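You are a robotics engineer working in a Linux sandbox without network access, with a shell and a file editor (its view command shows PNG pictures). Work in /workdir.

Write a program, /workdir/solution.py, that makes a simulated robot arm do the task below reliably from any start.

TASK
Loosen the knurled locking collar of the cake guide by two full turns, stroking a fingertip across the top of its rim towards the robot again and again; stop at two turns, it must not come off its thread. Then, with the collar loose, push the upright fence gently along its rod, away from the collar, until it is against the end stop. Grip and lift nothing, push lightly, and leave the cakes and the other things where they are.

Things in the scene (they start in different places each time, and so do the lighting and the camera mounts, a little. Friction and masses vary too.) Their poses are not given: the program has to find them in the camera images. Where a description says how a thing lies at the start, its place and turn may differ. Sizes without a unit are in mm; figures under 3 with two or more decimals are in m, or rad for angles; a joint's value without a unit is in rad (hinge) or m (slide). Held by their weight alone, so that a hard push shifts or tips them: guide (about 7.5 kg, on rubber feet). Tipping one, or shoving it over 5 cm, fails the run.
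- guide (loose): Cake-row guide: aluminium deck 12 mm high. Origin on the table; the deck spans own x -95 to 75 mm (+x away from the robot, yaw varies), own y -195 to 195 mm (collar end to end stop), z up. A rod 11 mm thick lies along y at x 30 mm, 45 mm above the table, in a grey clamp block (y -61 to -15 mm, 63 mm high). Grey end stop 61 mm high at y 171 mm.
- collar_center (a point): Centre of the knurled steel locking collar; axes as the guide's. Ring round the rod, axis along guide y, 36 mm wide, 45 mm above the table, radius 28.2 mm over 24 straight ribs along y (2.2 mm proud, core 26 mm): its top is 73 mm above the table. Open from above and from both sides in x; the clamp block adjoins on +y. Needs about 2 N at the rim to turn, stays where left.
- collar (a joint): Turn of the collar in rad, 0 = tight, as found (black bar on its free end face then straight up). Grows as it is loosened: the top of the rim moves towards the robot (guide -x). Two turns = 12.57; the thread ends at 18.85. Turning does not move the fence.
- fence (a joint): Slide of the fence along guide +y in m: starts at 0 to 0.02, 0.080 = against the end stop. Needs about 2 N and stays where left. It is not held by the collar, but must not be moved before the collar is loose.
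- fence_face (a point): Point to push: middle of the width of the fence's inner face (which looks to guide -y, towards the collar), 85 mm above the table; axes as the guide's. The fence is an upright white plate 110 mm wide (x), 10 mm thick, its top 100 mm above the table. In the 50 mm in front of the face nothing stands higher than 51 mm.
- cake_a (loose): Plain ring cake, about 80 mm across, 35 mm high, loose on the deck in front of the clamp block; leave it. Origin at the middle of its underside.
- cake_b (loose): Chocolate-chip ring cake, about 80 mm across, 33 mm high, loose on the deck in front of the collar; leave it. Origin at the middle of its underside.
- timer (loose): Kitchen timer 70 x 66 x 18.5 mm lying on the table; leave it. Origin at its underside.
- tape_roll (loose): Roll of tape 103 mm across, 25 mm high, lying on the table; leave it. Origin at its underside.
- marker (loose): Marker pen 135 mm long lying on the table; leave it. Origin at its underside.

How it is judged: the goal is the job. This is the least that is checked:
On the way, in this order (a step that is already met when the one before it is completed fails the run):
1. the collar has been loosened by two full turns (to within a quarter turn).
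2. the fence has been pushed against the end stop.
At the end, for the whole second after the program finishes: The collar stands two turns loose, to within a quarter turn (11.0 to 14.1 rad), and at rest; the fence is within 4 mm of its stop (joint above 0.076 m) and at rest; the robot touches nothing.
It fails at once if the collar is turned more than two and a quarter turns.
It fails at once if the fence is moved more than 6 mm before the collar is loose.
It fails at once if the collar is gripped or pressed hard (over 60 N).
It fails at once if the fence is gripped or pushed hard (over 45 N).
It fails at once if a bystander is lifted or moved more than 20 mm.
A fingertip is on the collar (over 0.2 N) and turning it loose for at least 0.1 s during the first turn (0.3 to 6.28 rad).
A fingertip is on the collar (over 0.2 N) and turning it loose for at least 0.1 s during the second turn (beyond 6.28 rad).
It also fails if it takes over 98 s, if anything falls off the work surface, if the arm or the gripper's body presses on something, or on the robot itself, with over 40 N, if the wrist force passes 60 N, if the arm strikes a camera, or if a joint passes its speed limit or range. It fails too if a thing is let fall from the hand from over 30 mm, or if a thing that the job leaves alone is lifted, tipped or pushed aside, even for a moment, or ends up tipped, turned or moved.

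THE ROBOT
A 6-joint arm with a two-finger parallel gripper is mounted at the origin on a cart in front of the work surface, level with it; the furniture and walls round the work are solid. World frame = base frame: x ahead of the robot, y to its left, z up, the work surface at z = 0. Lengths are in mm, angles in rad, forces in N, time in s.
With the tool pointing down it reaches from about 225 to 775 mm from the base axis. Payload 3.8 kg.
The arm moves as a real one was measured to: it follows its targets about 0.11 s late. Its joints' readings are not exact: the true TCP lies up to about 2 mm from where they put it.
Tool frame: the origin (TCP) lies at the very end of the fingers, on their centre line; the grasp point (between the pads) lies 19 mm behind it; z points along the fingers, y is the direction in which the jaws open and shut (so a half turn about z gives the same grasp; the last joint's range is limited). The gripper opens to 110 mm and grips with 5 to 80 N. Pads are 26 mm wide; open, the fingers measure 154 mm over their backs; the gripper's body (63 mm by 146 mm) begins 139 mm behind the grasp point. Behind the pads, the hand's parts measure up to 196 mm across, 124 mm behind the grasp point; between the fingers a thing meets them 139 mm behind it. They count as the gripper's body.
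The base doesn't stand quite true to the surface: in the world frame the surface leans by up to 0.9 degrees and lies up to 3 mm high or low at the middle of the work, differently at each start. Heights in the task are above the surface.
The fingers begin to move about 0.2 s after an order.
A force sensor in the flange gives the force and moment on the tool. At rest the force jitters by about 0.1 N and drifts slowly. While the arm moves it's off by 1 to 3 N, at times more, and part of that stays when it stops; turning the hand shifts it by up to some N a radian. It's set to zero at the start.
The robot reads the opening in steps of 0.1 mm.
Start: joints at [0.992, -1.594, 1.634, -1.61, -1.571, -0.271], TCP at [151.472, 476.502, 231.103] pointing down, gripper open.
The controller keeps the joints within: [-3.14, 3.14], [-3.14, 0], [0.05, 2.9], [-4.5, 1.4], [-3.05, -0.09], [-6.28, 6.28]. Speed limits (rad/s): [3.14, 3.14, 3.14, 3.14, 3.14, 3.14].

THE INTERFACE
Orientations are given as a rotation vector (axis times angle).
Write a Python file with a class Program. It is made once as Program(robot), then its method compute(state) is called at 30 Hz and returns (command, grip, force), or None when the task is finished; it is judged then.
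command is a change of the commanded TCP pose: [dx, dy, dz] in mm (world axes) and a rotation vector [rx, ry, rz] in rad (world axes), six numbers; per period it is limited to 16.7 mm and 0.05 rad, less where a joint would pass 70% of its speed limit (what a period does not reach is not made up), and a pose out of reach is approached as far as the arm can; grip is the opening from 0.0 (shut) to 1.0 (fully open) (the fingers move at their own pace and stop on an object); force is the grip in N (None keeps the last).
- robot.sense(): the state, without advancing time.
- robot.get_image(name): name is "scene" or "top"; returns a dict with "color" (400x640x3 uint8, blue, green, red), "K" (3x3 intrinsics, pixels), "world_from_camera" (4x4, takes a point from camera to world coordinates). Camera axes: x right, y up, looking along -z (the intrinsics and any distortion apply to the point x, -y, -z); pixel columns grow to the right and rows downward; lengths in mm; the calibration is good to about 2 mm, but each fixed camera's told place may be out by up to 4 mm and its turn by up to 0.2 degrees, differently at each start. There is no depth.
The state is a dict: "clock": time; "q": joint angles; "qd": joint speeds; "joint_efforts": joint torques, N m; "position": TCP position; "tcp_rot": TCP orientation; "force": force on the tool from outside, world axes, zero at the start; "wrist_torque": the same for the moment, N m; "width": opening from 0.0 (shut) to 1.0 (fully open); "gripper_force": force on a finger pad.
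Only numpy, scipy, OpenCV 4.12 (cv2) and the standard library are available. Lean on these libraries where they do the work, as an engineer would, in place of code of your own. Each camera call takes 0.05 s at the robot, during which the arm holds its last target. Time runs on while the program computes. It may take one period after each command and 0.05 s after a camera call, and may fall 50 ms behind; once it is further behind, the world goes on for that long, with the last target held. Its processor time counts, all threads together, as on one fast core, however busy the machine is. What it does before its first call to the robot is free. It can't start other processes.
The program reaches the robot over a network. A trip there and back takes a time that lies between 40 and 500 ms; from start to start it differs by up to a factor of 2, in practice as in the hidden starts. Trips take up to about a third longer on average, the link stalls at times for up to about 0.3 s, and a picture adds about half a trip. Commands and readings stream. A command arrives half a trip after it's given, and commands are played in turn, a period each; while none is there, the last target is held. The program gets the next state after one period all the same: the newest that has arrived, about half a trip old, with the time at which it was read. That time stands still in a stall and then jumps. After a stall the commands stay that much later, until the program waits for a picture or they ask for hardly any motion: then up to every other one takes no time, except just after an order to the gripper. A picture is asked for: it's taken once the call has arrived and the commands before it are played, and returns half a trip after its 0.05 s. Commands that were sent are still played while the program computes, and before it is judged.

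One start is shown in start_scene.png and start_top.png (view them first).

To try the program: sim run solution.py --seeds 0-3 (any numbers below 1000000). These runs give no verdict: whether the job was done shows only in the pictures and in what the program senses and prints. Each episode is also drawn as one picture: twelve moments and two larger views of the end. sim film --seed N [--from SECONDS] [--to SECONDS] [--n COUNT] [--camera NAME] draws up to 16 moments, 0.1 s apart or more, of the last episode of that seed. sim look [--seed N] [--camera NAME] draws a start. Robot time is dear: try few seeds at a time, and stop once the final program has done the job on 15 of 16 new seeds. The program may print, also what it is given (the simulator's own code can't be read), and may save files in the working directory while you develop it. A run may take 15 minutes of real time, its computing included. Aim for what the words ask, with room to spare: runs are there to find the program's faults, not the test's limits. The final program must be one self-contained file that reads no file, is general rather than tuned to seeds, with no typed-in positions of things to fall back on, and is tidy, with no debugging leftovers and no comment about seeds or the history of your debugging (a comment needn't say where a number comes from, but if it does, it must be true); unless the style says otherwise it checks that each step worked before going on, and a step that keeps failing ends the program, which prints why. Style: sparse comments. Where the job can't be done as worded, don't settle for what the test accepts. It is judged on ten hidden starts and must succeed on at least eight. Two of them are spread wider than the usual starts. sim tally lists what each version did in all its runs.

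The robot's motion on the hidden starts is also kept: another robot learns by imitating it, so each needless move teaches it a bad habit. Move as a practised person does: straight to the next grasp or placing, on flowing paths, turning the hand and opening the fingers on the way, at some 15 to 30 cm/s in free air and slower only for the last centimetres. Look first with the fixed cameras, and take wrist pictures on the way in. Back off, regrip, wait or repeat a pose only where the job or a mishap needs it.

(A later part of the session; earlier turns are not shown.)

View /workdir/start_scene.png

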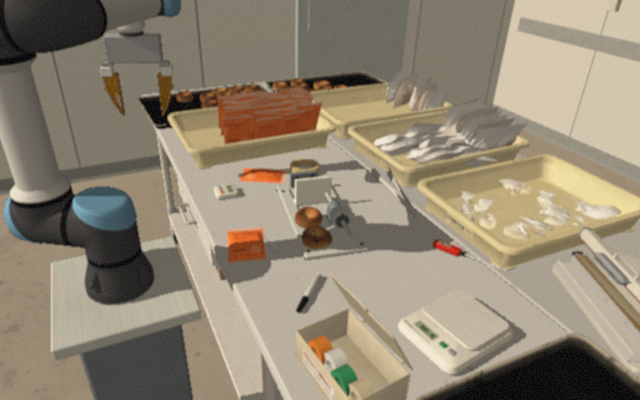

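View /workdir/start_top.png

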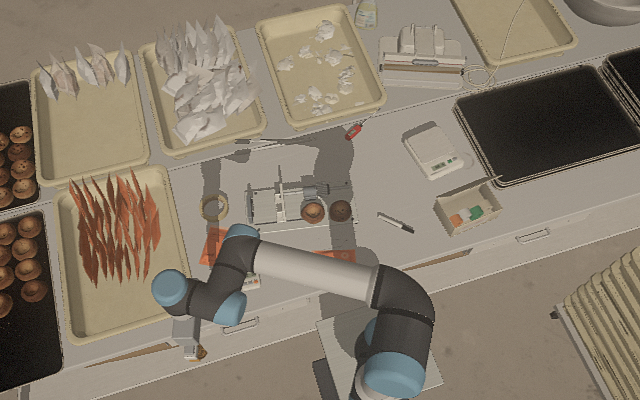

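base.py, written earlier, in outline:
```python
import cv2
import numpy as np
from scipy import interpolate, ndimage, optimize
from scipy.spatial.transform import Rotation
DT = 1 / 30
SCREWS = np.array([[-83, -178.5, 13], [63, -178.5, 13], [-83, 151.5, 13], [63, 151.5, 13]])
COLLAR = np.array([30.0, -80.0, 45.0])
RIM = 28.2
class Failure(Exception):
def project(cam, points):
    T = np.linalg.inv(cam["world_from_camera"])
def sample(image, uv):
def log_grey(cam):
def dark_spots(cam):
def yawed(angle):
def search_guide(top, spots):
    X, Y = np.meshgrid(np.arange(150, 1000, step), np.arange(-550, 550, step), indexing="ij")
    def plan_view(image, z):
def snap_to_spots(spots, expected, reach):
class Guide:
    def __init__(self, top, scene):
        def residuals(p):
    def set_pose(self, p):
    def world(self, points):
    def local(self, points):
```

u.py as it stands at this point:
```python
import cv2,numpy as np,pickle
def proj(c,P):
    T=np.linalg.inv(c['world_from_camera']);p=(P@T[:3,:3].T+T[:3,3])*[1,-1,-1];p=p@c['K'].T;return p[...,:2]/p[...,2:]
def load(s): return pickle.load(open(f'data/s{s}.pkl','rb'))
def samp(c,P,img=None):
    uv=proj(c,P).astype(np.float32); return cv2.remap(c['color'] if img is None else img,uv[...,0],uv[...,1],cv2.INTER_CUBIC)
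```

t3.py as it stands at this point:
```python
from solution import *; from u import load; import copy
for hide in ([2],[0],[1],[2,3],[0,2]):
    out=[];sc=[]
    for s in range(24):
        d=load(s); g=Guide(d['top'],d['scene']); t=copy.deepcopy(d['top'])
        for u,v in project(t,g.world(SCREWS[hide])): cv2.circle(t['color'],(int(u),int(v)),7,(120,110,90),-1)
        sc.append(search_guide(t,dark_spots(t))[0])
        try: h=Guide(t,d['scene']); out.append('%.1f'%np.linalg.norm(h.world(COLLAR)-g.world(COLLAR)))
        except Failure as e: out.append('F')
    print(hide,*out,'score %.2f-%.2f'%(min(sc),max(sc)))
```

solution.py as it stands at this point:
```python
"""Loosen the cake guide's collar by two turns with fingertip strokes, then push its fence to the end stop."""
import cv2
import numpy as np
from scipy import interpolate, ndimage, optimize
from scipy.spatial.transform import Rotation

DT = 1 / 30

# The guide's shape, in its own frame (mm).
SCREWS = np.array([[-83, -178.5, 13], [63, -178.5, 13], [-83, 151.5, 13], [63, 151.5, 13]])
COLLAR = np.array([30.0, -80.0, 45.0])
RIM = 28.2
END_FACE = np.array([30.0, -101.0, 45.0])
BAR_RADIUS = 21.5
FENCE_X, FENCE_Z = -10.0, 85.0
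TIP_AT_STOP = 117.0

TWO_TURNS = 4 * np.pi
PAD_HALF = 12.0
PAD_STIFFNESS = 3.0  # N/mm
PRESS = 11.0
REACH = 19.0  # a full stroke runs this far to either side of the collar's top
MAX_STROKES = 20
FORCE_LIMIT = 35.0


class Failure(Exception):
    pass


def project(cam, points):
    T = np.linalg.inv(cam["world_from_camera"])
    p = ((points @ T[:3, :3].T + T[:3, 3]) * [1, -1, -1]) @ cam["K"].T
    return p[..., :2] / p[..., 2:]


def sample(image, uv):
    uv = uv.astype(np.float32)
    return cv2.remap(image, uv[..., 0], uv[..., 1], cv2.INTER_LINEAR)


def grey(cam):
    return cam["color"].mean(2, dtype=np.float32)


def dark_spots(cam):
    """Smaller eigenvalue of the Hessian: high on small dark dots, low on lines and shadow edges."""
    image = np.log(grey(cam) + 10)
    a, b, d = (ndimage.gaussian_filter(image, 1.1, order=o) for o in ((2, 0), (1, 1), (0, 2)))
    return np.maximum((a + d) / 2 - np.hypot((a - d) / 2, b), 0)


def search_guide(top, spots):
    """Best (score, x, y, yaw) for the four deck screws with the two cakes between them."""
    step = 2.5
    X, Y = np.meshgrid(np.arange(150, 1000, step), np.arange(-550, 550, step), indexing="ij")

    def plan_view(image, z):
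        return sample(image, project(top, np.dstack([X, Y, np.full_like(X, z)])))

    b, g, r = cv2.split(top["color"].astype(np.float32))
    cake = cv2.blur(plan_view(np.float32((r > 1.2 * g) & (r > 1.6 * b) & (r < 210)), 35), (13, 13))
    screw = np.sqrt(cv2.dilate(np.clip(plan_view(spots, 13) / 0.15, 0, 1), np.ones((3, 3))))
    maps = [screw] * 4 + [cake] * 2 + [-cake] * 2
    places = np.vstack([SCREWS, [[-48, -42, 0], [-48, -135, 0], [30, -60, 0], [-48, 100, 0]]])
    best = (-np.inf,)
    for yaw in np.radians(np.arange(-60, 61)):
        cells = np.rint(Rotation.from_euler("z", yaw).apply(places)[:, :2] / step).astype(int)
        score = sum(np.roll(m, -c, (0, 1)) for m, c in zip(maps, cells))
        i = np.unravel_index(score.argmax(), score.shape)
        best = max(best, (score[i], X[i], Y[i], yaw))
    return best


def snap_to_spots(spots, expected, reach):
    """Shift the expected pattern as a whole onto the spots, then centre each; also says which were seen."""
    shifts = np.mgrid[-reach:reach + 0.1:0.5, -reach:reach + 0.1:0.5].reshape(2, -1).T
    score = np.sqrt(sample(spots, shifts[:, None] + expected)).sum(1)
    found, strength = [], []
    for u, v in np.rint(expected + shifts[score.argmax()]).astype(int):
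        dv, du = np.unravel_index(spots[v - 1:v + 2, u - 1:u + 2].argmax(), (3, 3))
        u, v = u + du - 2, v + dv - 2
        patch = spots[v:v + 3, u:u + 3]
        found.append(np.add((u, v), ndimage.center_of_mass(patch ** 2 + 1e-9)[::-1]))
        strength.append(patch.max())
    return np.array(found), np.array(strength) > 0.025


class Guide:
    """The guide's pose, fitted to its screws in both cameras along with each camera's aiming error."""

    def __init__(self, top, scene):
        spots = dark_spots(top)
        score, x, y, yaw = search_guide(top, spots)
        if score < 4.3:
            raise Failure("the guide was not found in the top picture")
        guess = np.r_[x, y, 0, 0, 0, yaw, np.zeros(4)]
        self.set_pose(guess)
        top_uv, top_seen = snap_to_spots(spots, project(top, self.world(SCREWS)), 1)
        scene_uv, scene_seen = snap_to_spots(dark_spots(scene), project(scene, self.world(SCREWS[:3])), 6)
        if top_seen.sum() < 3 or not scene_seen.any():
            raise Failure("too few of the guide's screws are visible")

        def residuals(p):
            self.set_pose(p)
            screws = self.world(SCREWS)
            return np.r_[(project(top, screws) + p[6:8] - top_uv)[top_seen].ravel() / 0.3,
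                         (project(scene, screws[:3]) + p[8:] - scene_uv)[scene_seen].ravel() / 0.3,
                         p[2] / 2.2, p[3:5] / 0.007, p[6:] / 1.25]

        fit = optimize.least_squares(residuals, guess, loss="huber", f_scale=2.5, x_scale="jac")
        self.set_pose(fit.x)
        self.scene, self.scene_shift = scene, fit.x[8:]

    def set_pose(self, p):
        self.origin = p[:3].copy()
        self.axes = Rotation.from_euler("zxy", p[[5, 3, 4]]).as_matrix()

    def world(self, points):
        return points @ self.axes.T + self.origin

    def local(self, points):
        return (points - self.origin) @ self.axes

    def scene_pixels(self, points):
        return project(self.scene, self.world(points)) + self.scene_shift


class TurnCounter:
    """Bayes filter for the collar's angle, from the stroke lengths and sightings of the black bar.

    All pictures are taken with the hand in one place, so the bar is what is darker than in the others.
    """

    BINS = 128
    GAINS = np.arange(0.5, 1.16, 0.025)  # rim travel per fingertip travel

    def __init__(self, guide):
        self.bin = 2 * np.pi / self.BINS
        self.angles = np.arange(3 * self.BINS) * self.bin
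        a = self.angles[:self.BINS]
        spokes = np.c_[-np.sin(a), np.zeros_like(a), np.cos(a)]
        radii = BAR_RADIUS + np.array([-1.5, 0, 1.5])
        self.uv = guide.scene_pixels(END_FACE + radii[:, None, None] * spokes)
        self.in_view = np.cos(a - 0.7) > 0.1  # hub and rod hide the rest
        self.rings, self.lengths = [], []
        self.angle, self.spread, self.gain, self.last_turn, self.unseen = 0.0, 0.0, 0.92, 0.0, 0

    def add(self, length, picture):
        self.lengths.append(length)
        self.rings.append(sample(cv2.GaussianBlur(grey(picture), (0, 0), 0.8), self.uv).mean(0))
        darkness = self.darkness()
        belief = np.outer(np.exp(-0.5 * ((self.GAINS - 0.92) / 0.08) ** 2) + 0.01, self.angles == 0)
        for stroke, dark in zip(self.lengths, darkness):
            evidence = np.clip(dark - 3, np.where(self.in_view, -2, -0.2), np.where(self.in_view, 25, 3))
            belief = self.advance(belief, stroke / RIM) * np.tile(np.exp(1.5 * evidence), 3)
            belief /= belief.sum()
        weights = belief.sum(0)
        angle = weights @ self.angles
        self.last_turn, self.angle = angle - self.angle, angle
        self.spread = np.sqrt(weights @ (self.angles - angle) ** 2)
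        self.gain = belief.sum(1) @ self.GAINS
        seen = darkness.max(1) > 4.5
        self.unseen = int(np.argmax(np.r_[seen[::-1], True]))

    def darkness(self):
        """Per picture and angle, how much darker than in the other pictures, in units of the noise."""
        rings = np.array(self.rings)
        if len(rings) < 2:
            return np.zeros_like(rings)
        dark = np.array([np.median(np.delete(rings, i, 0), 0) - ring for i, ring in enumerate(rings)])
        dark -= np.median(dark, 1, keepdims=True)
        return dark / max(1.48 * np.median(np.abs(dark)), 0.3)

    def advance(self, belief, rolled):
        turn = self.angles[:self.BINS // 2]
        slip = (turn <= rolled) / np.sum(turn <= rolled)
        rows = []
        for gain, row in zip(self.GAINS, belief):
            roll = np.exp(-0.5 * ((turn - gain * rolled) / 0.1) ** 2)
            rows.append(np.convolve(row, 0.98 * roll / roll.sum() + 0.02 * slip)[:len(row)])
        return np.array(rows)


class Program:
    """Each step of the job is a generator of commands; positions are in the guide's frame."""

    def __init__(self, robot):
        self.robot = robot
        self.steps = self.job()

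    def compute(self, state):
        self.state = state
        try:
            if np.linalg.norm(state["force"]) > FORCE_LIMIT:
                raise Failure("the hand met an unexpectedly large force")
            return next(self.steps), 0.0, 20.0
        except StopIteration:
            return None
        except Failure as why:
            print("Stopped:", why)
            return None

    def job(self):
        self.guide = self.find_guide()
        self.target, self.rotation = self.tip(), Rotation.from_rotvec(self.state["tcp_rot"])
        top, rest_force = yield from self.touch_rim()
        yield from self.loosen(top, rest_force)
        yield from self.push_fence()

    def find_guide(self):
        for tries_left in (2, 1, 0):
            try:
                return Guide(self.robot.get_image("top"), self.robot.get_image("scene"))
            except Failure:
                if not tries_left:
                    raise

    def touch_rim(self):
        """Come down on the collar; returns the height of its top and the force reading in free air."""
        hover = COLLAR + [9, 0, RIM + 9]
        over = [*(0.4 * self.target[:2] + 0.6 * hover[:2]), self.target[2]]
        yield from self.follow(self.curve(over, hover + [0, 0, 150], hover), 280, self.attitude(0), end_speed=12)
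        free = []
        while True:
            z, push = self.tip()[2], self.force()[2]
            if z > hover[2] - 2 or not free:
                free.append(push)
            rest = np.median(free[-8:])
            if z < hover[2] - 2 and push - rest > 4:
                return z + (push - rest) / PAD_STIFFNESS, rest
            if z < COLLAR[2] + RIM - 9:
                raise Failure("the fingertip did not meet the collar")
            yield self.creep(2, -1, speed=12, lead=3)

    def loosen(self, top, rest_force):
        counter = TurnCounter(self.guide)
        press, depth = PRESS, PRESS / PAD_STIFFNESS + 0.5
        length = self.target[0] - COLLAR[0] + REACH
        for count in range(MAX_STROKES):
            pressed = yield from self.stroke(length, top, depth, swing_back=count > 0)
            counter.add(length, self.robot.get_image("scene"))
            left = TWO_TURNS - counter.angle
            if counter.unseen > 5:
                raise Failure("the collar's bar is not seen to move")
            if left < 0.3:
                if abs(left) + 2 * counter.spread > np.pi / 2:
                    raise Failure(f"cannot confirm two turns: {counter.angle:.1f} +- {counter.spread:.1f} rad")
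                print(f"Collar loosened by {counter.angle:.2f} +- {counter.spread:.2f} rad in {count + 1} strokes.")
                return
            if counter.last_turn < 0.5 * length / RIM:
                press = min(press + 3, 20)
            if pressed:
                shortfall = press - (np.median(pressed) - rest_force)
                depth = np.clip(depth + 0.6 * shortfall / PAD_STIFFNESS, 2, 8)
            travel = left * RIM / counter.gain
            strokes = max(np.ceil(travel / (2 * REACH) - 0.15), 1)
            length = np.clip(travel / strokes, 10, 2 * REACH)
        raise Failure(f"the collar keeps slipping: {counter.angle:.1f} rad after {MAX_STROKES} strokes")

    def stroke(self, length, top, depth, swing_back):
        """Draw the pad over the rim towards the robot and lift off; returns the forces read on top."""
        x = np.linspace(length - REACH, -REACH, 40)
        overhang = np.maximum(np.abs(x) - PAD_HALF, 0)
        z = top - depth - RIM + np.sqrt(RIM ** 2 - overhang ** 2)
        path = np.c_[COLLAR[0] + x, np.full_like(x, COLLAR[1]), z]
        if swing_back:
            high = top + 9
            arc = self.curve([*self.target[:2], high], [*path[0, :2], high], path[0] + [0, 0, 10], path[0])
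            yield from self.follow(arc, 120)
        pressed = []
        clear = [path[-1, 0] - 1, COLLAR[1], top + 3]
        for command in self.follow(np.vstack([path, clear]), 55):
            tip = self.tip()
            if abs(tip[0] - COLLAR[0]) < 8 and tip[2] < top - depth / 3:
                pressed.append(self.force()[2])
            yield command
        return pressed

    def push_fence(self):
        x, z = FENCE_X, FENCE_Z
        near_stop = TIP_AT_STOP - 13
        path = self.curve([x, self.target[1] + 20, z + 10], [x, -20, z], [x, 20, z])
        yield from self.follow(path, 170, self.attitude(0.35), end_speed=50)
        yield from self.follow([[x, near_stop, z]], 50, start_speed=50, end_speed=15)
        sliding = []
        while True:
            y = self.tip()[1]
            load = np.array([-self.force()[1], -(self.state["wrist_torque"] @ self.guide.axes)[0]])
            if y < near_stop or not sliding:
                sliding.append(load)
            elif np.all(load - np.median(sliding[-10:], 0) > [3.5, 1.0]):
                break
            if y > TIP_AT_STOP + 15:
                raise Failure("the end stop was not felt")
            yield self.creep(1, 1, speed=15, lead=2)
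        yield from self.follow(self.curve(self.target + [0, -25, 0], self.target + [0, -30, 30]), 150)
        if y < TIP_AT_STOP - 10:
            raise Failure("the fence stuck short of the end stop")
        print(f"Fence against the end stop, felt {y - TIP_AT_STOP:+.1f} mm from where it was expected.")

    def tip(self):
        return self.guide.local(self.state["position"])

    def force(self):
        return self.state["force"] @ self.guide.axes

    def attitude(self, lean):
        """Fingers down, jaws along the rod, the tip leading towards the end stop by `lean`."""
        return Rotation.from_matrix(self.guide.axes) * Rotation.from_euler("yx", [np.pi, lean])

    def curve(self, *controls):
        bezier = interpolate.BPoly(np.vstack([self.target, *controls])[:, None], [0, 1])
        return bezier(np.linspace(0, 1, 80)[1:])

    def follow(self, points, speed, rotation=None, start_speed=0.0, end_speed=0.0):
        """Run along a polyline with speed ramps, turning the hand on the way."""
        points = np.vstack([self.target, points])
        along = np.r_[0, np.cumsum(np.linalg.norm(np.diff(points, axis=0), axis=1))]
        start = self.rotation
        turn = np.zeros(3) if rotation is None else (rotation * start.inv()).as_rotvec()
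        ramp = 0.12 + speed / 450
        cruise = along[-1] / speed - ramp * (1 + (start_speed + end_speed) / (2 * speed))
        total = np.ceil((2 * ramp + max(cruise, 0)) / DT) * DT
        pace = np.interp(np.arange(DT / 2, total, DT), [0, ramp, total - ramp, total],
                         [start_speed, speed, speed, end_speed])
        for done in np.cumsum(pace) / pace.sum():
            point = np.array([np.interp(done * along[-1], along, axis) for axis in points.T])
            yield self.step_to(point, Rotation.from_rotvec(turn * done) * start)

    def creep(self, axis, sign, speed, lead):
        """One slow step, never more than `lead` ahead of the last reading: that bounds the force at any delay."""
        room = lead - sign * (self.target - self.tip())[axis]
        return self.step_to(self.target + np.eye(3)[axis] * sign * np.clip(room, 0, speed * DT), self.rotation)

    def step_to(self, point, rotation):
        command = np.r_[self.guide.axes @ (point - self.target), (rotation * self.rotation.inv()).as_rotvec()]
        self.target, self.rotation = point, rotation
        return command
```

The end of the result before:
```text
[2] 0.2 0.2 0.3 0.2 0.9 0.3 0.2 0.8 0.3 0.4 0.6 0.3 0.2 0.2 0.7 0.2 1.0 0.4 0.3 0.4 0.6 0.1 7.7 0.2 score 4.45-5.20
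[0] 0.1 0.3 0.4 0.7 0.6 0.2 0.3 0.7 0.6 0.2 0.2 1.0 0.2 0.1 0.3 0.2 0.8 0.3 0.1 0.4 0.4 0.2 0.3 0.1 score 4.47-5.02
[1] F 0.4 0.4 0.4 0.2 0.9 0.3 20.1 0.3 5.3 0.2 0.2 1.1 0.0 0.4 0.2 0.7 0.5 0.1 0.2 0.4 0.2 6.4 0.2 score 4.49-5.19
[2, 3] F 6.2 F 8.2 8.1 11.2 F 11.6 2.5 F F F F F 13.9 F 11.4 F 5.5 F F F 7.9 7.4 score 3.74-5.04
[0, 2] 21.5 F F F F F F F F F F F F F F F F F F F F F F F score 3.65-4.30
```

```bash
cd /workdir; python3 - <<'E'
s=open('solution.py').read()
a=s.index('def search_guide'); b=s.index('    def set_pose')
s=s[:a]+'''def search_guide(top, spots):
    """Likeliest (x, y, yaw) for the four deck screws with the two cakes between them."""
    step = 2.5
    X, Y = np.meshgrid(np.arange(150, 1000, step), np.arange(-550, 550, step), indexing="ij")

    def plan_view(image, z):
        return sample(image, project(top, np.dstack([X, Y, np.full_like(X, z)])))

    b, g, r = cv2.split(top["color"].astype(np.float32))
    cake = cv2.blur(plan_view(np.float32((r > 1.2 * g) & (r > 1.6 * b) & (r < 210)), 35), (13, 13))
    screw = np.sqrt(cv2.dilate(np.clip(plan_view(spots, 13) / 0.15, 0, 1), np.ones((3, 3))))
    maps = [screw] * 4 + [cake] * 2 + [-cake] * 2
    places = np.vstack([SCREWS, [[-48, -42, 0], [-48, -135, 0], [30, -60, 0], [-48, 100, 0]]])
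    found = []
    for yaw in np.radians(np.arange(-60, 61)):
        cells = np.rint(Rotation.from_euler("z", yaw).apply(places)[:, :2] / step).astype(int)
        score = sum(np.roll(m, -c, (0, 1)) for m, c in zip(maps, cells))
        for i in zip(*np.nonzero((score > 3.5) & (score == cv2.dilate(score, np.ones((5, 5)))))):
            found.append((score[i], X[i], Y[i], yaw))
    return [pose for _, *pose in sorted(found, reverse=True)[:25]]


def snap_to_spots(spots, expected, reach):
    """Shift the expected pattern as a whole onto the spots, then centre each; also says which were seen."""
    shifts = np.mgrid[-reach:reach + 0.1:0.5, -reach:reach + 0.1:0.5].reshape(2, -1).T
    score = np.sqrt(sample(spots, shifts[:, None] + expected)).sum(1)
    found, strength = [], []
    for centre in expected + shifts[score.argmax()]:
        dv, du = np.unravel_index(cv2.getRectSubPix(spots, (3, 3), np.rint(centre)).argmax(), (3, 3))
        peak = np.rint(centre) + [du - 1, dv - 1]
        patch = cv2.getRectSubPix(spots, (3, 3), peak)
        found.append(peak - 1 + ndimage.center_of_mass(patch ** 2 + 1e-9)[::-1])
        strength.append(patch.max())
    return np.array(found), np.array(strength) > 0.04


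def locate_guide(top, scene):
    spots = dark_spots(top), dark_spots(scene)
    fits = [Guide(top, scene, *spots, *pose) for pose in search_guide(top, spots[0])]
    best = max(fits, key=lambda guide: guide.support, default=None)
    if best is None or best.support < 3.8:
        raise Failure("the guide was not found in the pictures")
    return best


class Guide:
    """The guide's pose, fitted to its screws in both cameras along with each camera's aiming error."""

    def __init__(self, top, scene, top_spots, scene_spots, x, y, yaw):
        guess = np.r_[x, y, 0, 0, 0, yaw, np.zeros(4)]
        self.set_pose(guess)
        top_uv, top_seen = snap_to_spots(top_spots, project(top, self.world(SCREWS)), 1)
        scene_uv, scene_seen = snap_to_spots(scene_spots, project(scene, self.world(SCREWS[:3])), 6)

        def pixels(p):
            self.set_pose(p)
            screws = self.world(SCREWS)
            return project(top, screws) + p[6:8], project(scene, screws[:3]) + p[8:]

        def residuals(p):
            in_top, in_scene = pixels(p)
            misses = np.r_[(in_top - top_uv)[top_seen], (in_scene - scene_uv)[scene_seen]]
            return np.r_[misses.ravel() / 0.3, p[2] / 2.2, p[3:5] / 0.007, p[6:] / 1.25]

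        fit = optimize.least_squares(residuals, guess, loss="huber", f_scale=2.5, x_scale="jac", ftol=1e-3)
        in_top, in_scene = pixels(fit.x)
        strength = np.c_[sample(top_spots, in_top[None]) / 0.15, sample(scene_spots, in_scene[None]) / 0.07]
        self.support = np.minimum(strength, 1).sum() - 0.05 * fit.cost
        self.scene, self.scene_shift = scene, fit.x[8:]

'''+s[b:]
s=s.replace('return Guide(self.robot','return locate_guide(self.robot').replace('TIP_AT_STOP = 117.0','TIP_AT_STOP = 118.0').replace('near_stop = TIP_AT_STOP - 13','near_stop = TIP_AT_STOP - 14').replace('TIP_AT_STOP - 10:','TIP_AT_STOP - 11:')
s=s.replace("  # rim travel per fingertip travel\n","  # rim travel per fingertip travel\n    USUAL_GAIN = 0.87\n").replace("0.0, 0.0, 0.92, 0.0, 0","0.0, 0.0, self.USUAL_GAIN, 0.0, 0").replace("self.GAINS - 0.92","self.GAINS - self.USUAL_GAIN")
open('solution.py','w').write(s)
E
sed -i 's/Guide(P/locate_guide(P/' t2.py; sed -i 's/from base/from solution/; s/Guide(P/locate_guide(P/; s/g.pixels/g.scene_pixels/' seq.py
cat > t3.py <<'E'
from solution import *; from u import load; import copy,time,base
D=[load(s) for s in range(24)];t=time.process_time();G=[locate_guide(d['top'],d['scene']) for d in D];print((time.process_time()-t)/24)
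print(*['%.1f/%.1f'%(np.linalg.norm(base.Guide(d['top'],d['scene']).world(COLLAR)-g.world(COLLAR)),g.support) for d,g in zip(D,G)])
for hide in ([2],[0],[1],[2,3],[0,2]):
    out=[];sc=[]
    for d,g in zip(D,G):
        t=copy.deepcopy(d['top'])
        for u,v in project(t,g.world(SCREWS[hide])): cv2.circle(t['color'],(int(u),int(v)),7,(120,110,90),-1)
        try: h=locate_guide(t,d['scene']); out.append('%.1f'%np.linalg.norm(h.world(COLLAR)-g.world(COLLAR))); sc.append(h.support)
        except Failure as e: out.append('F')
    print(hide,*out,'support %.2f-%.2f'%(min(sc),max(sc)))
E
python3 t3.py
```

```text
1.1942036275833334
0.0/6.8 0.7/6.3 0.0/6.6 1.7/6.8 0.6/6.9 1.5/6.9 0.0/6.9 0.6/6.8 1.2/7.0 0.0/6.9 0.0/6.5 0.4/6.8 0.9/6.9 0.7/7.0 0.4/6.9 0.7/6.6 0.0/6.9 0.0/6.9 0.5/6.4 0.0/6.5 0.1/6.2 0.8/6.8 0.1/6.7 0.0/6.5
[2] 0.2 0.3 0.5 1.2 0.6 0.3 0.2 0.4 0.5 0.4 0.6 0.5 0.1 0.6 1.4 0.7 1.0 0.5 0.2 0.4 0.6 0.7 0.6 0.3 support 5.22-5.97
[0] 0.1 0.4 0.5 0.1 0.0 0.5 0.3 0.7 1.0 0.2 0.9 1.5 0.6 0.0 0.5 0.1 1.1 1.0 0.1 0.1 0.4 0.3 0.3 0.1 support 5.26-5.98
[1] 0.1 0.4 0.4 0.1 0.0 0.3 1.2 0.2 0.1 0.4 0.2 0.2 0.3 0.0 2.0 0.8 0.0 0.7 0.0 0.2 0.5 0.1 0.2 0.2 support 5.24-5.98
[2, 3] 0.7 0.3 1.0 1.8 0.8 0.9 0.9 1.9 0.5 0.8 0.6 0.7 0.8 0.6 1.4 0.7 1.3 0.9 0.1 0.4 0.4 1.5 0.6 1.7 support 4.03-4.97
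[0, 2] 0.3 0.3 0.3 1.3 0.7 0.5 0.1 1.0 0.7 0.5 0.8 1.2 0.7 0.5 0.8 0.3 1.3 0.2 0.1 0.5 1.0 0.7 0.3 0.2 support 4.24-4.98
```

```bash
cd /workdir; sed -i 's/, ftol=1e-3)/, ftol=1e-6)/; s/reverse=True)\[:25\]/reverse=True)[:16]/' solution.py; python3 t3.py
```

```text
0.6975341137500001
0.0/6.8 0.7/6.3 0.0/6.6 1.7/6.8 0.6/6.9 1.5/6.9 0.0/6.9 0.6/6.8 1.2/7.0 0.0/6.9 0.0/6.5 0.4/6.8 0.9/6.9 0.7/7.0 0.4/6.9 0.7/6.6 0.0/6.9 0.0/6.9 0.5/6.4 0.0/6.5 0.1/6.2 0.8/6.8 0.1/6.7 0.0/6.5
[2] 0.2 0.2 0.5 1.2 0.6 0.3 0.2 0.4 1.3 0.4 0.6 0.5 0.1 0.6 0.5 0.7 1.0 0.5 0.2 0.4 0.6 0.7 0.6 0.3 support 5.22-5.97
[0] 0.1 0.4 0.5 1.2 0.1 0.5 0.3 0.7 1.0 0.2 0.9 1.3 0.6 0.0 0.5 0.1 0.8 1.0 0.1 0.1 0.4 0.3 0.3 0.1 support 5.26-5.98
[1] 0.1 0.4 0.4 0.1 0.0 0.3 1.2 0.2 0.1 0.4 0.2 0.2 0.3 0.0 2.0 0.8 0.0 0.7 0.0 0.2 0.5 0.1 0.2 0.2 support 5.24-5.98
[2, 3] 0.7 0.3 1.1 1.8 0.8 0.9 0.9 1.9 0.5 0.8 0.6 0.6 0.8 0.6 1.4 0.7 1.3 0.9 0.4 0.4 0.2 1.5 0.6 0.8 support 4.03-4.97
[0, 2] 0.3 0.3 0.3 1.9 0.7 0.5 0.1 1.0 0.7 0.5 0.8 0.9 0.7 0.5 0.8 0.3 1.3 0.2 0.1 0.5 1.0 0.7 0.3 0.2 support 4.24-4.98
```

```bash
cd /workdir; sim run solution.py --seeds 100-107 | tee f1.txt
```

```text
seed 100: ran (34.85 s, 0.33 s of it while the program computed)
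  peaks (forces smoothed over 0.04 s; joint_speed as a share of its limit): {'wrist_N': 12.72, 'joint_speed': 0.22}
  printed:
    Collar loosened by 12.56 +- 0.06 rad in 11 strokes.
    Fence against the end stop, felt +3.6 mm from where it was expected.
seed 101: ran (34.85 s, 0.38 s of it while the program computed)
  peaks (forces smoothed over 0.04 s; joint_speed as a share of its limit): {'wrist_N': 13.08, 'joint_speed': 0.2}
  printed:
    Collar loosened by 12.51 +- 0.09 rad in 11 strokes.
    Fence against the end stop, felt -2.9 mm from where it was expected.
seed 102: ran (37.39 s, 0.36 s of it while the program computed)
  peaks (forces smoothed over 0.04 s; joint_speed as a share of its limit): {'wrist_N': 13.85, 'joint_speed': 0.21}
  printed:
    Collar loosened by 12.51 +- 0.10 rad in 12 strokes.
    Fence against the end stop, felt +0.2 mm from where it was expected.
seed 103: ran (36.01 s, 0.42 s of it while the program computed)
  peaks (forces smoothed over 0.04 s; joint_speed as a share of its limit): {'wrist_N': 12.46, 'joint_speed': 0.22}
  printed:
    Collar loosened by 12.50 +- 0.04 rad in 11 strokes.
    Fence against the end stop, felt -0.6 mm from where it was expected.
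seed 104: ran (37.52 s, 0.33 s of it while the program computed)
  peaks (forces smoothed over 0.04 s; joint_speed as a share of its limit): {'wrist_N': 13.46, 'joint_speed': 0.21}
  printed:
    Collar loosened by 12.58 +- 0.04 rad in 12 strokes.
    Fence against the end stop, felt +2.8 mm from where it was expected.
seed 105: ran (32.27 s, 0.33 s of it while the program computed)
  peaks (forces smoothed over 0.04 s; joint_speed as a share of its limit): {'wrist_N': 13.62, 'joint_speed': 0.21}
  printed:
    Collar loosened by 12.46 +- 0.04 rad in 10 strokes.
    Fence against the end stop, felt -4.0 mm from where it was expected.
seed 106: ran (35.18 s, 0.32 s of it while the program computed)
  peaks (forces smoothed over 0.04 s; joint_speed as a share of its limit): {'wrist_N': 12.9, 'joint_speed': 0.21}
  printed:
    Collar loosened by 12.51 +- 0.04 rad in 11 strokes.
    Fence against the end stop, felt +1.1 mm from where it was expected.
seed 107: ran (34.33 s, 0.25 s of it while the program computed)
  peaks (forces smoothed over 0.04 s; joint_speed as a share of its limit): {'wrist_N': 14.27, 'joint_speed': 0.22}
  printed:
    Collar loosened by 12.69 +- 0.03 rad in 11 strokes.
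    Fence against the end stop, felt +2.3 mm from where it was expected.
seed 100 drawn, picture: /workdir/pics/film_45_100.png
seed 101 drawn, picture: /workdir/pics/film_45_101.png
seed 102 drawn, picture: /workdir/pics/film_45_102.png
seed 103 drawn, picture: /workdir/pics/film_45_103.png
seed 104 drawn, picture: /workdir/pics/film_45_104.png
seed 105 drawn, picture: /workdir/pics/film_45_105.png
seed 106 drawn, picture: /workdir/pics/film_45_106.png
seed 107 drawn, picture: /workdir/pics/film_45_107.png
8 run
```

```bash
cd /workdir; cat > ends.py <<'E'
import cv2,sys,numpy as np
T=[]
for f in sys.argv[1:]:
    im=cv2.imread(f); a=im[675+150:675+290,190:390]; b=im[675+155:675+315,600+250:600+430]
    T.append(cv2.putText(np.hstack([cv2.resize(a,(500,350),interpolation=cv2.INTER_CUBIC),cv2.resize(b,(394,350),interpolation=cv2.INTER_CUBIC)]),f[-7:-4],(5,25),0,1,(0,0,255),2))
cv2.imwrite('z.png',np.vstack([np.hstack(T[i:i+2]) for i in range(0,len(T),2)]))
E
python3 ends.py pics/film_45_10*.png
```

View /workdir/z.png

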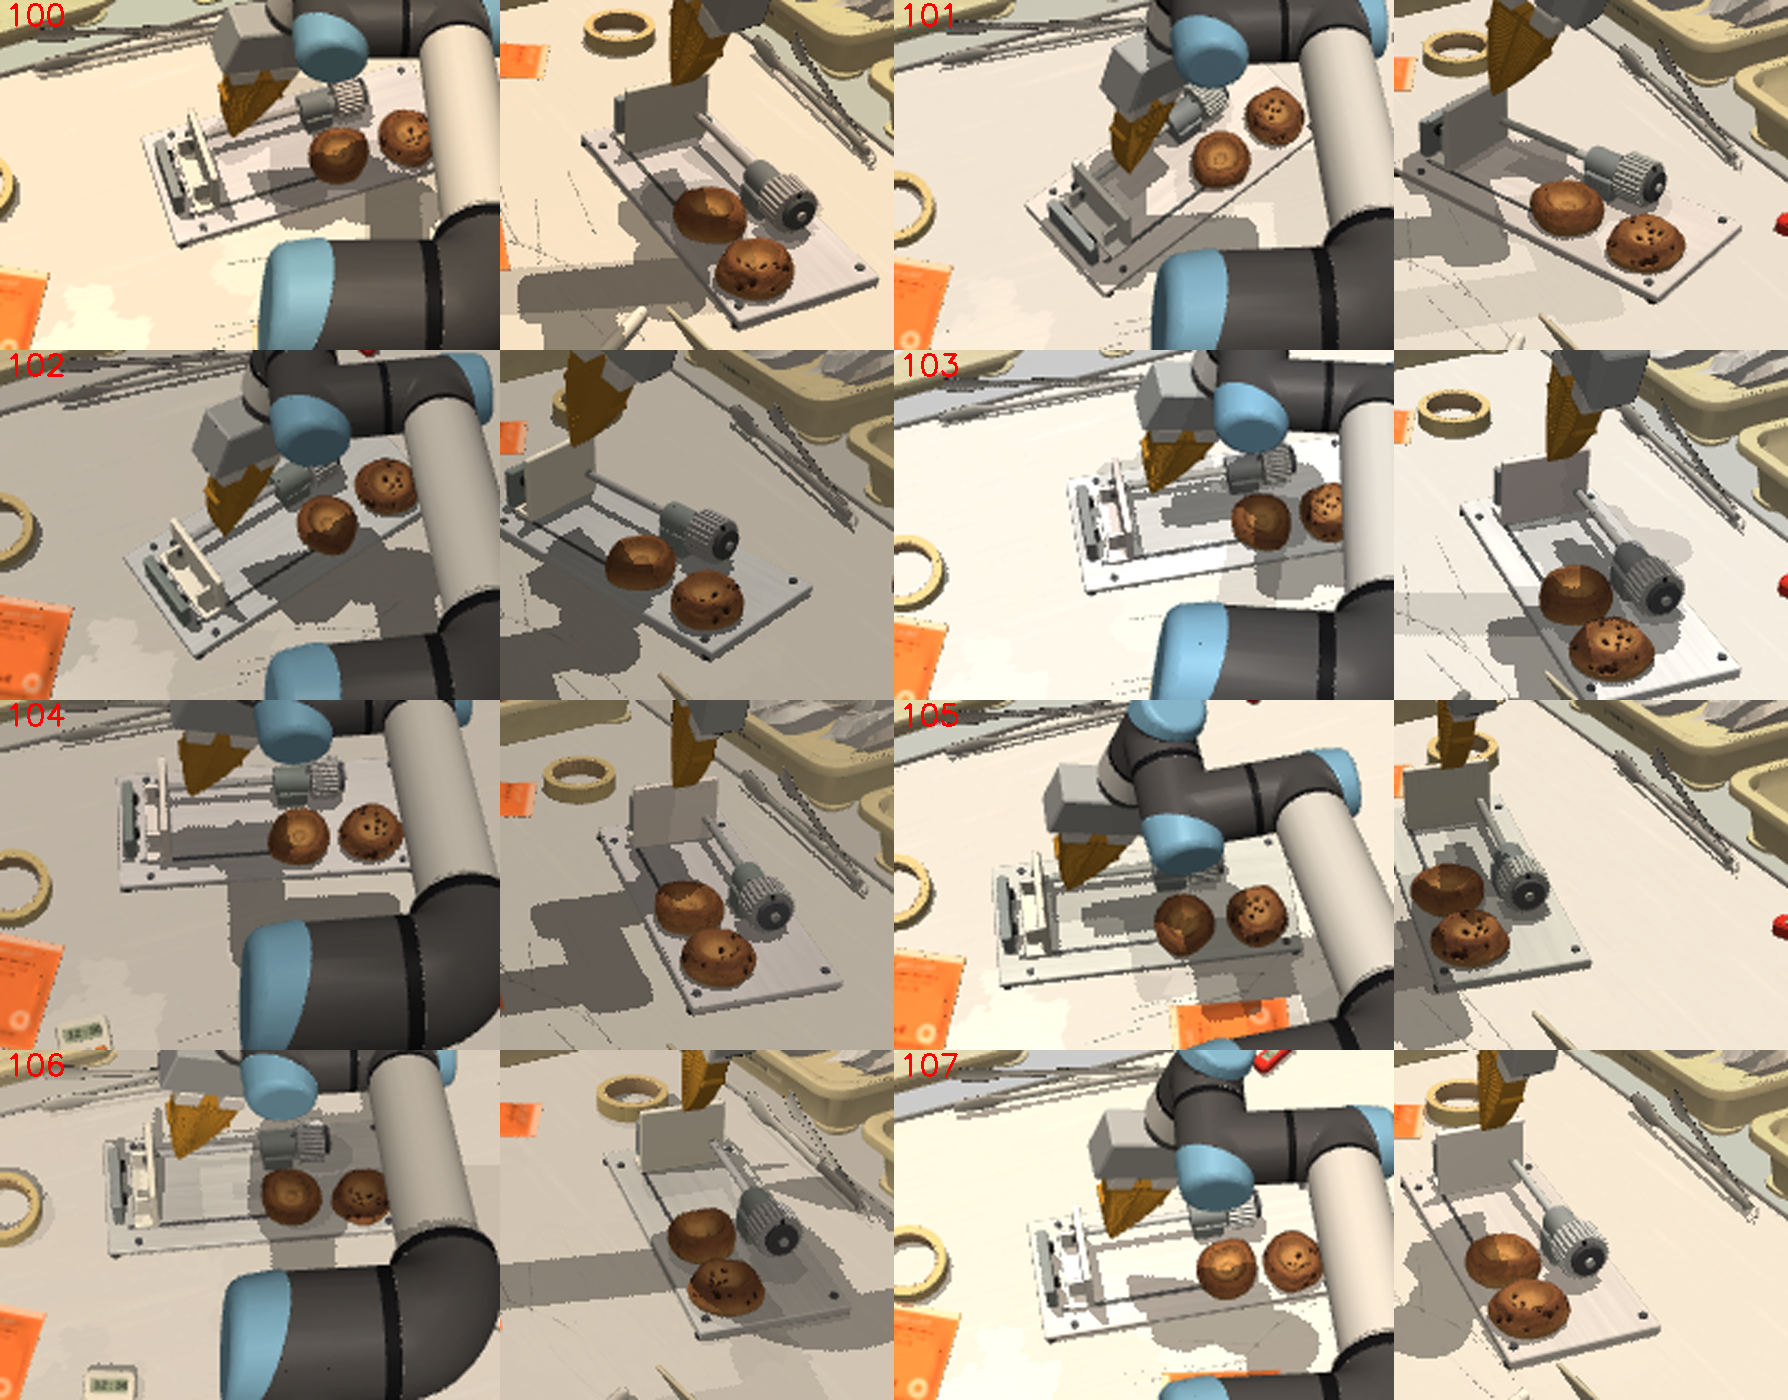

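```bash
cd /workdir; sim run solution.py --seeds 108-115 | tee f2.txt; python3 ends.py $(grep -o '/workdir/pics/.*png' f2.txt); sim tally | tail -8
```

View /workdir/z.png

```text
seed 108: ran (34.98 s, 0.16 s of it while the program computed)
  peaks (forces smoothed over 0.04 s; joint_speed as a share of its limit): {'wrist_N': 12.71, 'joint_speed': 0.21}
  printed:
    Collar loosened by 12.55 +- 0.06 rad in 11 strokes.
    Fence against the end stop, felt +2.3 mm from where it was expected.
seed 109: ran (35.36 s, 0.34 s of it while the program computed)
  peaks (forces smoothed over 0.04 s; joint_speed as a share of its limit): {'wrist_N': 15.3, 'joint_speed': 0.21}
  printed:
    Collar loosened by 12.50 +- 0.05 rad in 11 strokes.
    Fence against the end stop, felt -0.5 mm from where it was expected.
seed 110: ran (37.77 s, 0.34 s of it while the program computed)
  peaks (forces smoothed over 0.04 s; joint_speed as a share of its limit): {'wrist_N': 13.67, 'joint_speed': 0.22}
  printed:
    Collar loosened by 12.57 +- 0.02 rad in 12 strokes.
    Fence against the end stop, felt +2.4 mm from where it was expected.
seed 111: ran (36.47 s, 0.15 s of it while the program computed)
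  peaks (forces smoothed over 0.04 s; joint_speed as a share of its limit): {'wrist_N': 13.49, 'joint_speed': 0.2}
  printed:
    Collar loosened by 12.76 +- 0.15 rad in 12 strokes.
    Fence against the end stop, felt +1.6 mm from where it was expected.
seed 112: ran (35.93 s, 0.37 s of it while the program computed)
  peaks (forces smoothed over 0.04 s; joint_speed as a share of its limit): {'wrist_N': 14.73, 'joint_speed': 0.21}
  printed:
    Collar loosened by 12.57 +- 0.04 rad in 12 strokes.
    Fence against the end stop, felt -1.9 mm from where it was expected.
seed 113: ran (35.03 s, 0.34 s of it while the program computed)
  peaks (forces smoothed over 0.04 s; joint_speed as a share of its limit): {'wrist_N': 12.34, 'joint_speed': 0.2}
  printed:
    Collar loosened by 12.51 +- 0.04 rad in 11 strokes.
    Fence against the end stop, felt -1.9 mm from where it was expected.
seed 114: ran (35.68 s, 0.33 s of it while the program computed)
  peaks (forces smoothed over 0.04 s; joint_speed as a share of its limit): {'wrist_N': 13.81, 'joint_speed': 0.2}
  printed:
    Collar loosened by 12.57 +- 0.05 rad in 11 strokes.
    Fence against the end stop, felt -0.7 mm from where it was expected.
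seed 115: ran (32.55 s, 0.33 s of it while the program computed)
  peaks (forces smoothed over 0.04 s; joint_speed as a share of its limit): {'wrist_N': 13.05, 'joint_speed': 0.21}
  printed:
    Collar loosened by 12.51 +- 0.06 rad in 10 strokes.
    Fence against the end stop, felt +3.7 mm from where it was expected.
seed 108 drawn, picture: /workdir/pics/film_53_108.png
seed 109 drawn, picture: /workdir/pics/film_53_109.png
seed 110 drawn, picture: /workdir/pics/film_53_110.png
seed 111 drawn, picture: /workdir/pics/film_53_111.png
seed 112 drawn, picture: /workdir/pics/film_53_112.png
seed 113 drawn, picture: /workdir/pics/film_53_113.png
seed 114 drawn, picture: /workdir/pics/film_53_114.png
seed 115 drawn, picture: /workdir/pics/film_53_115.png
8 run
version 1, cap.py: 4 runs, on seeds 0-3; peak wrist force 0 N, highest fall 0 mm, largest shift of a thing to be left alone 0 mm
version 2, cap.py: 24 runs, on seeds 0-23; peak wrist force 0 N, highest fall 0 mm, largest shift of a thing to be left alone 0 mm
version 3, exp1.py: 1 runs, on seeds 11; peak wrist force 6 N, highest fall 0 mm, largest shift of a thing to be left alone 0 mm
version 4, logged.py: 4 runs, on seeds 1-3,7; peak wrist force 19 N, highest fall 0 mm, largest shift of a thing to be left alone 0 mm
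version 5, logged.py: 4 runs, on seeds 11,19-20,23; peak wrist force 18 N, highest fall 0 mm, largest shift of a thing to be left alone 0 mm
version 6, solution.py as it stands: 16 runs, on seeds 100-115; peak wrist force 15 N, highest fall 0 mm, largest shift of a thing to be left alone 0 mm
```

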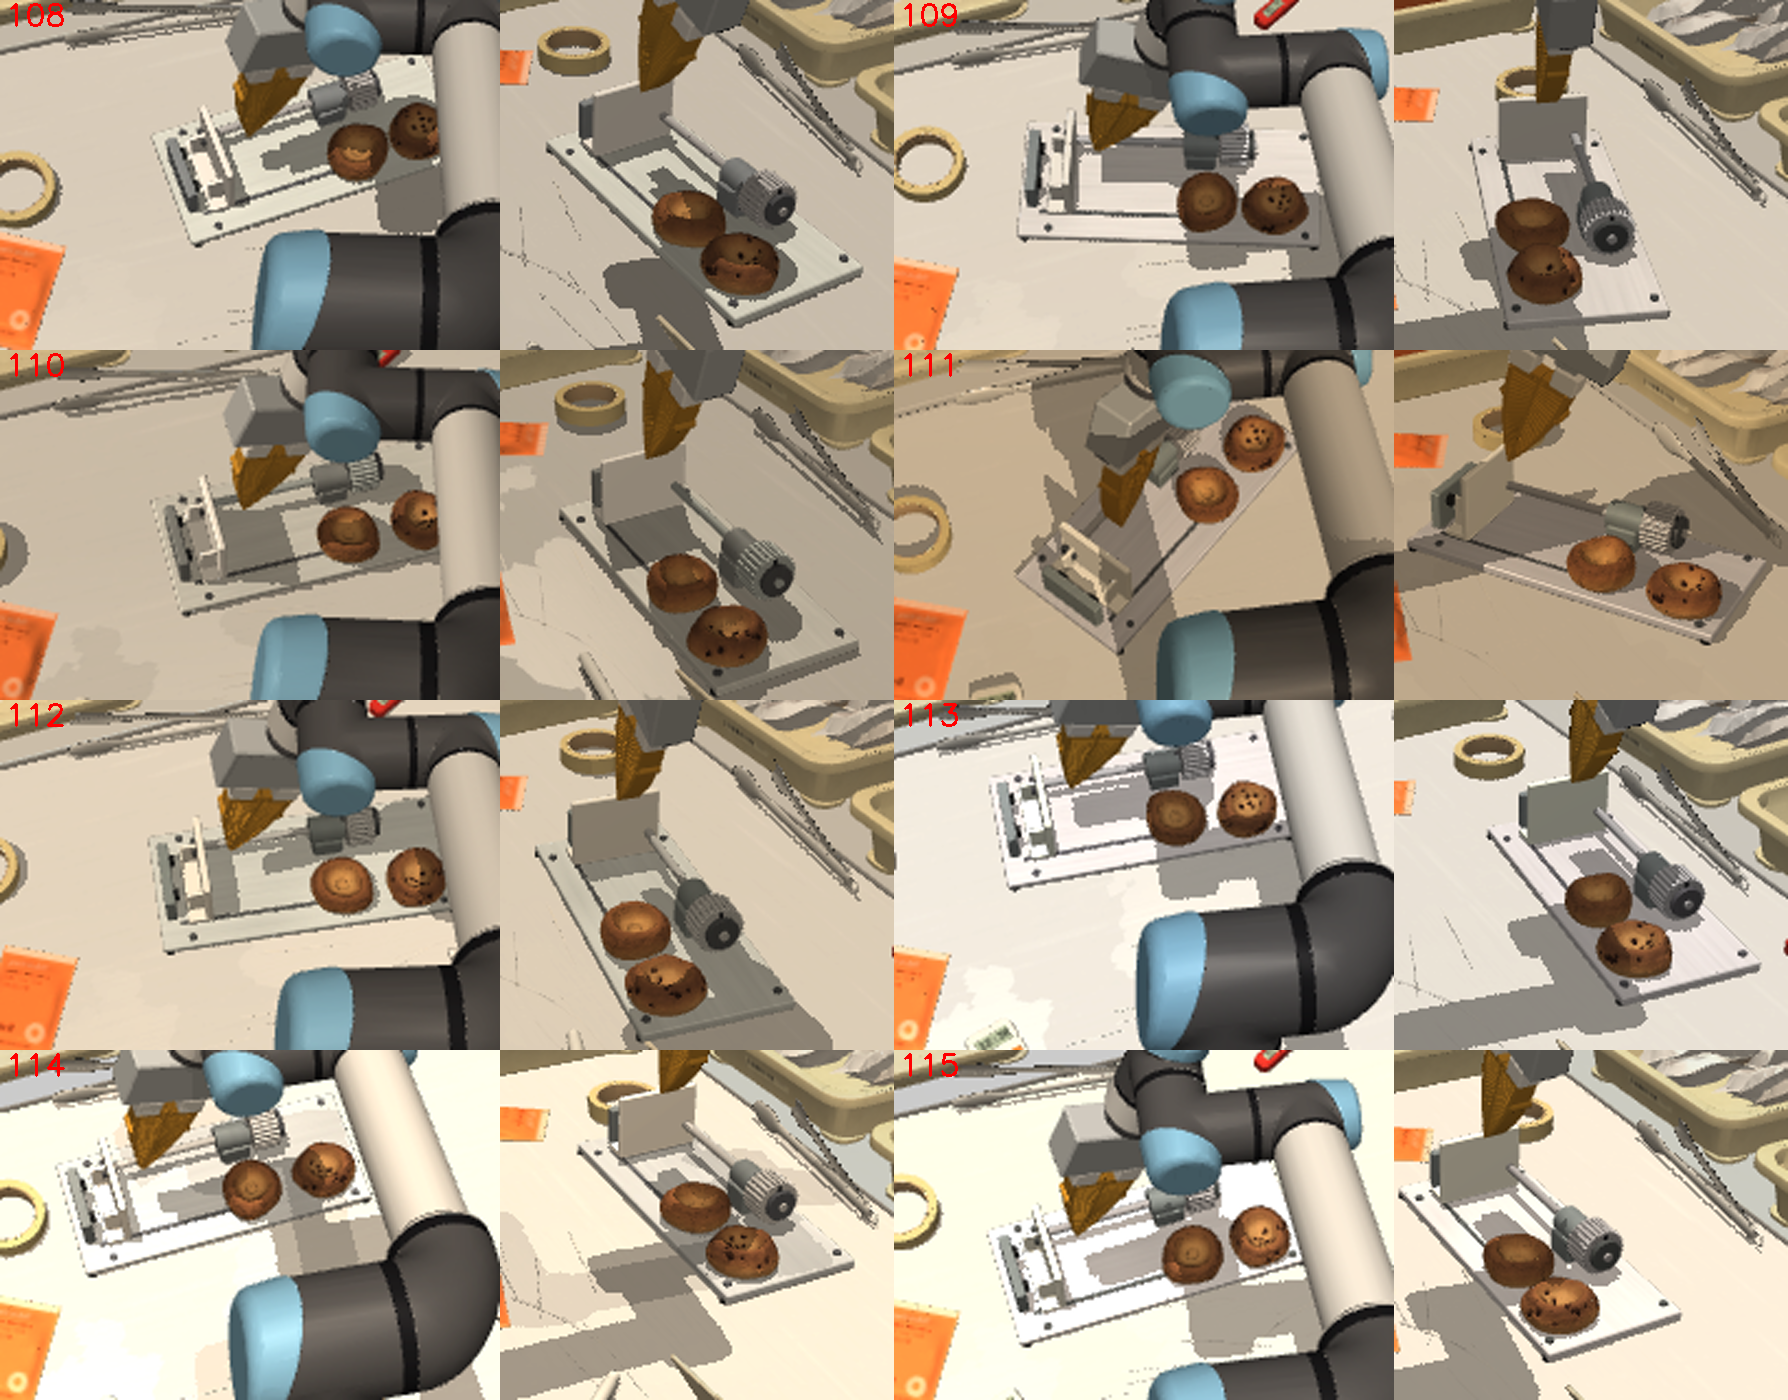

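```bash
cd /workdir; sim film --seed 111 --from 0 --to 0.1 --n 1 --camera scene; sim film --seed 111 --from 31 --to 31.1 --n 1 --camera scene; python3 -c "
import cv2,numpy as np,glob,os
fs=sorted(glob.glob('pics/*'),key=os.path.getmtime)[-2:]
print([(f,cv2.imread(f).shape) for f in fs])
b=cv2.imread('pics/film_53_111.png')[675+210:675+260,600+345:600+400]
cv2.imwrite('z.png',cv2.convertScaleAbs(cv2.resize(b,None,fx=14,fy=14,interpolation=cv2.INTER_CUBIC),alpha=1.7))"
```

View /workdir/z.png

```text
picture: /workdir/pics/part_0_111.png
picture: /workdir/pics/part_1_111.png
[('pics/part_0_111.png', (450, 1200, 3)), ('pics/part_1_111.png', (450, 1200, 3))]
```

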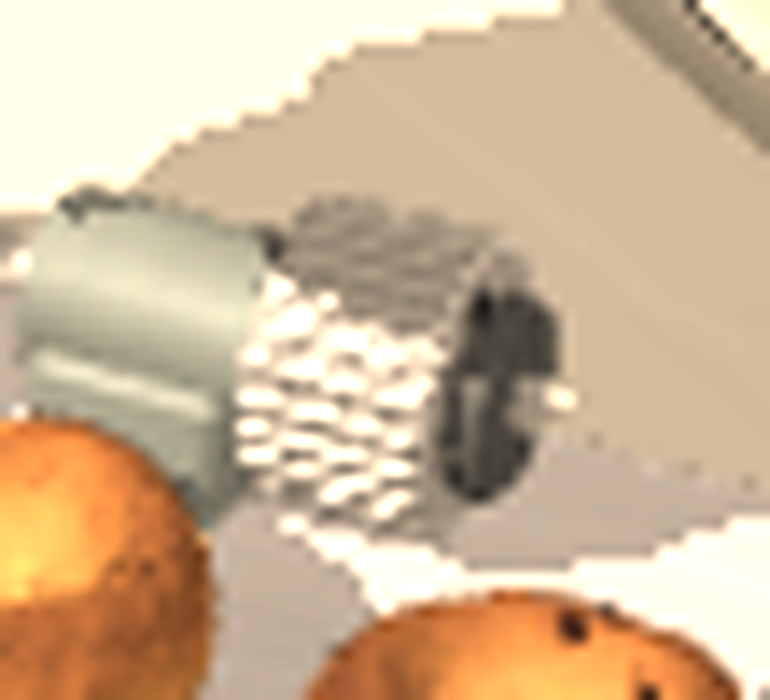

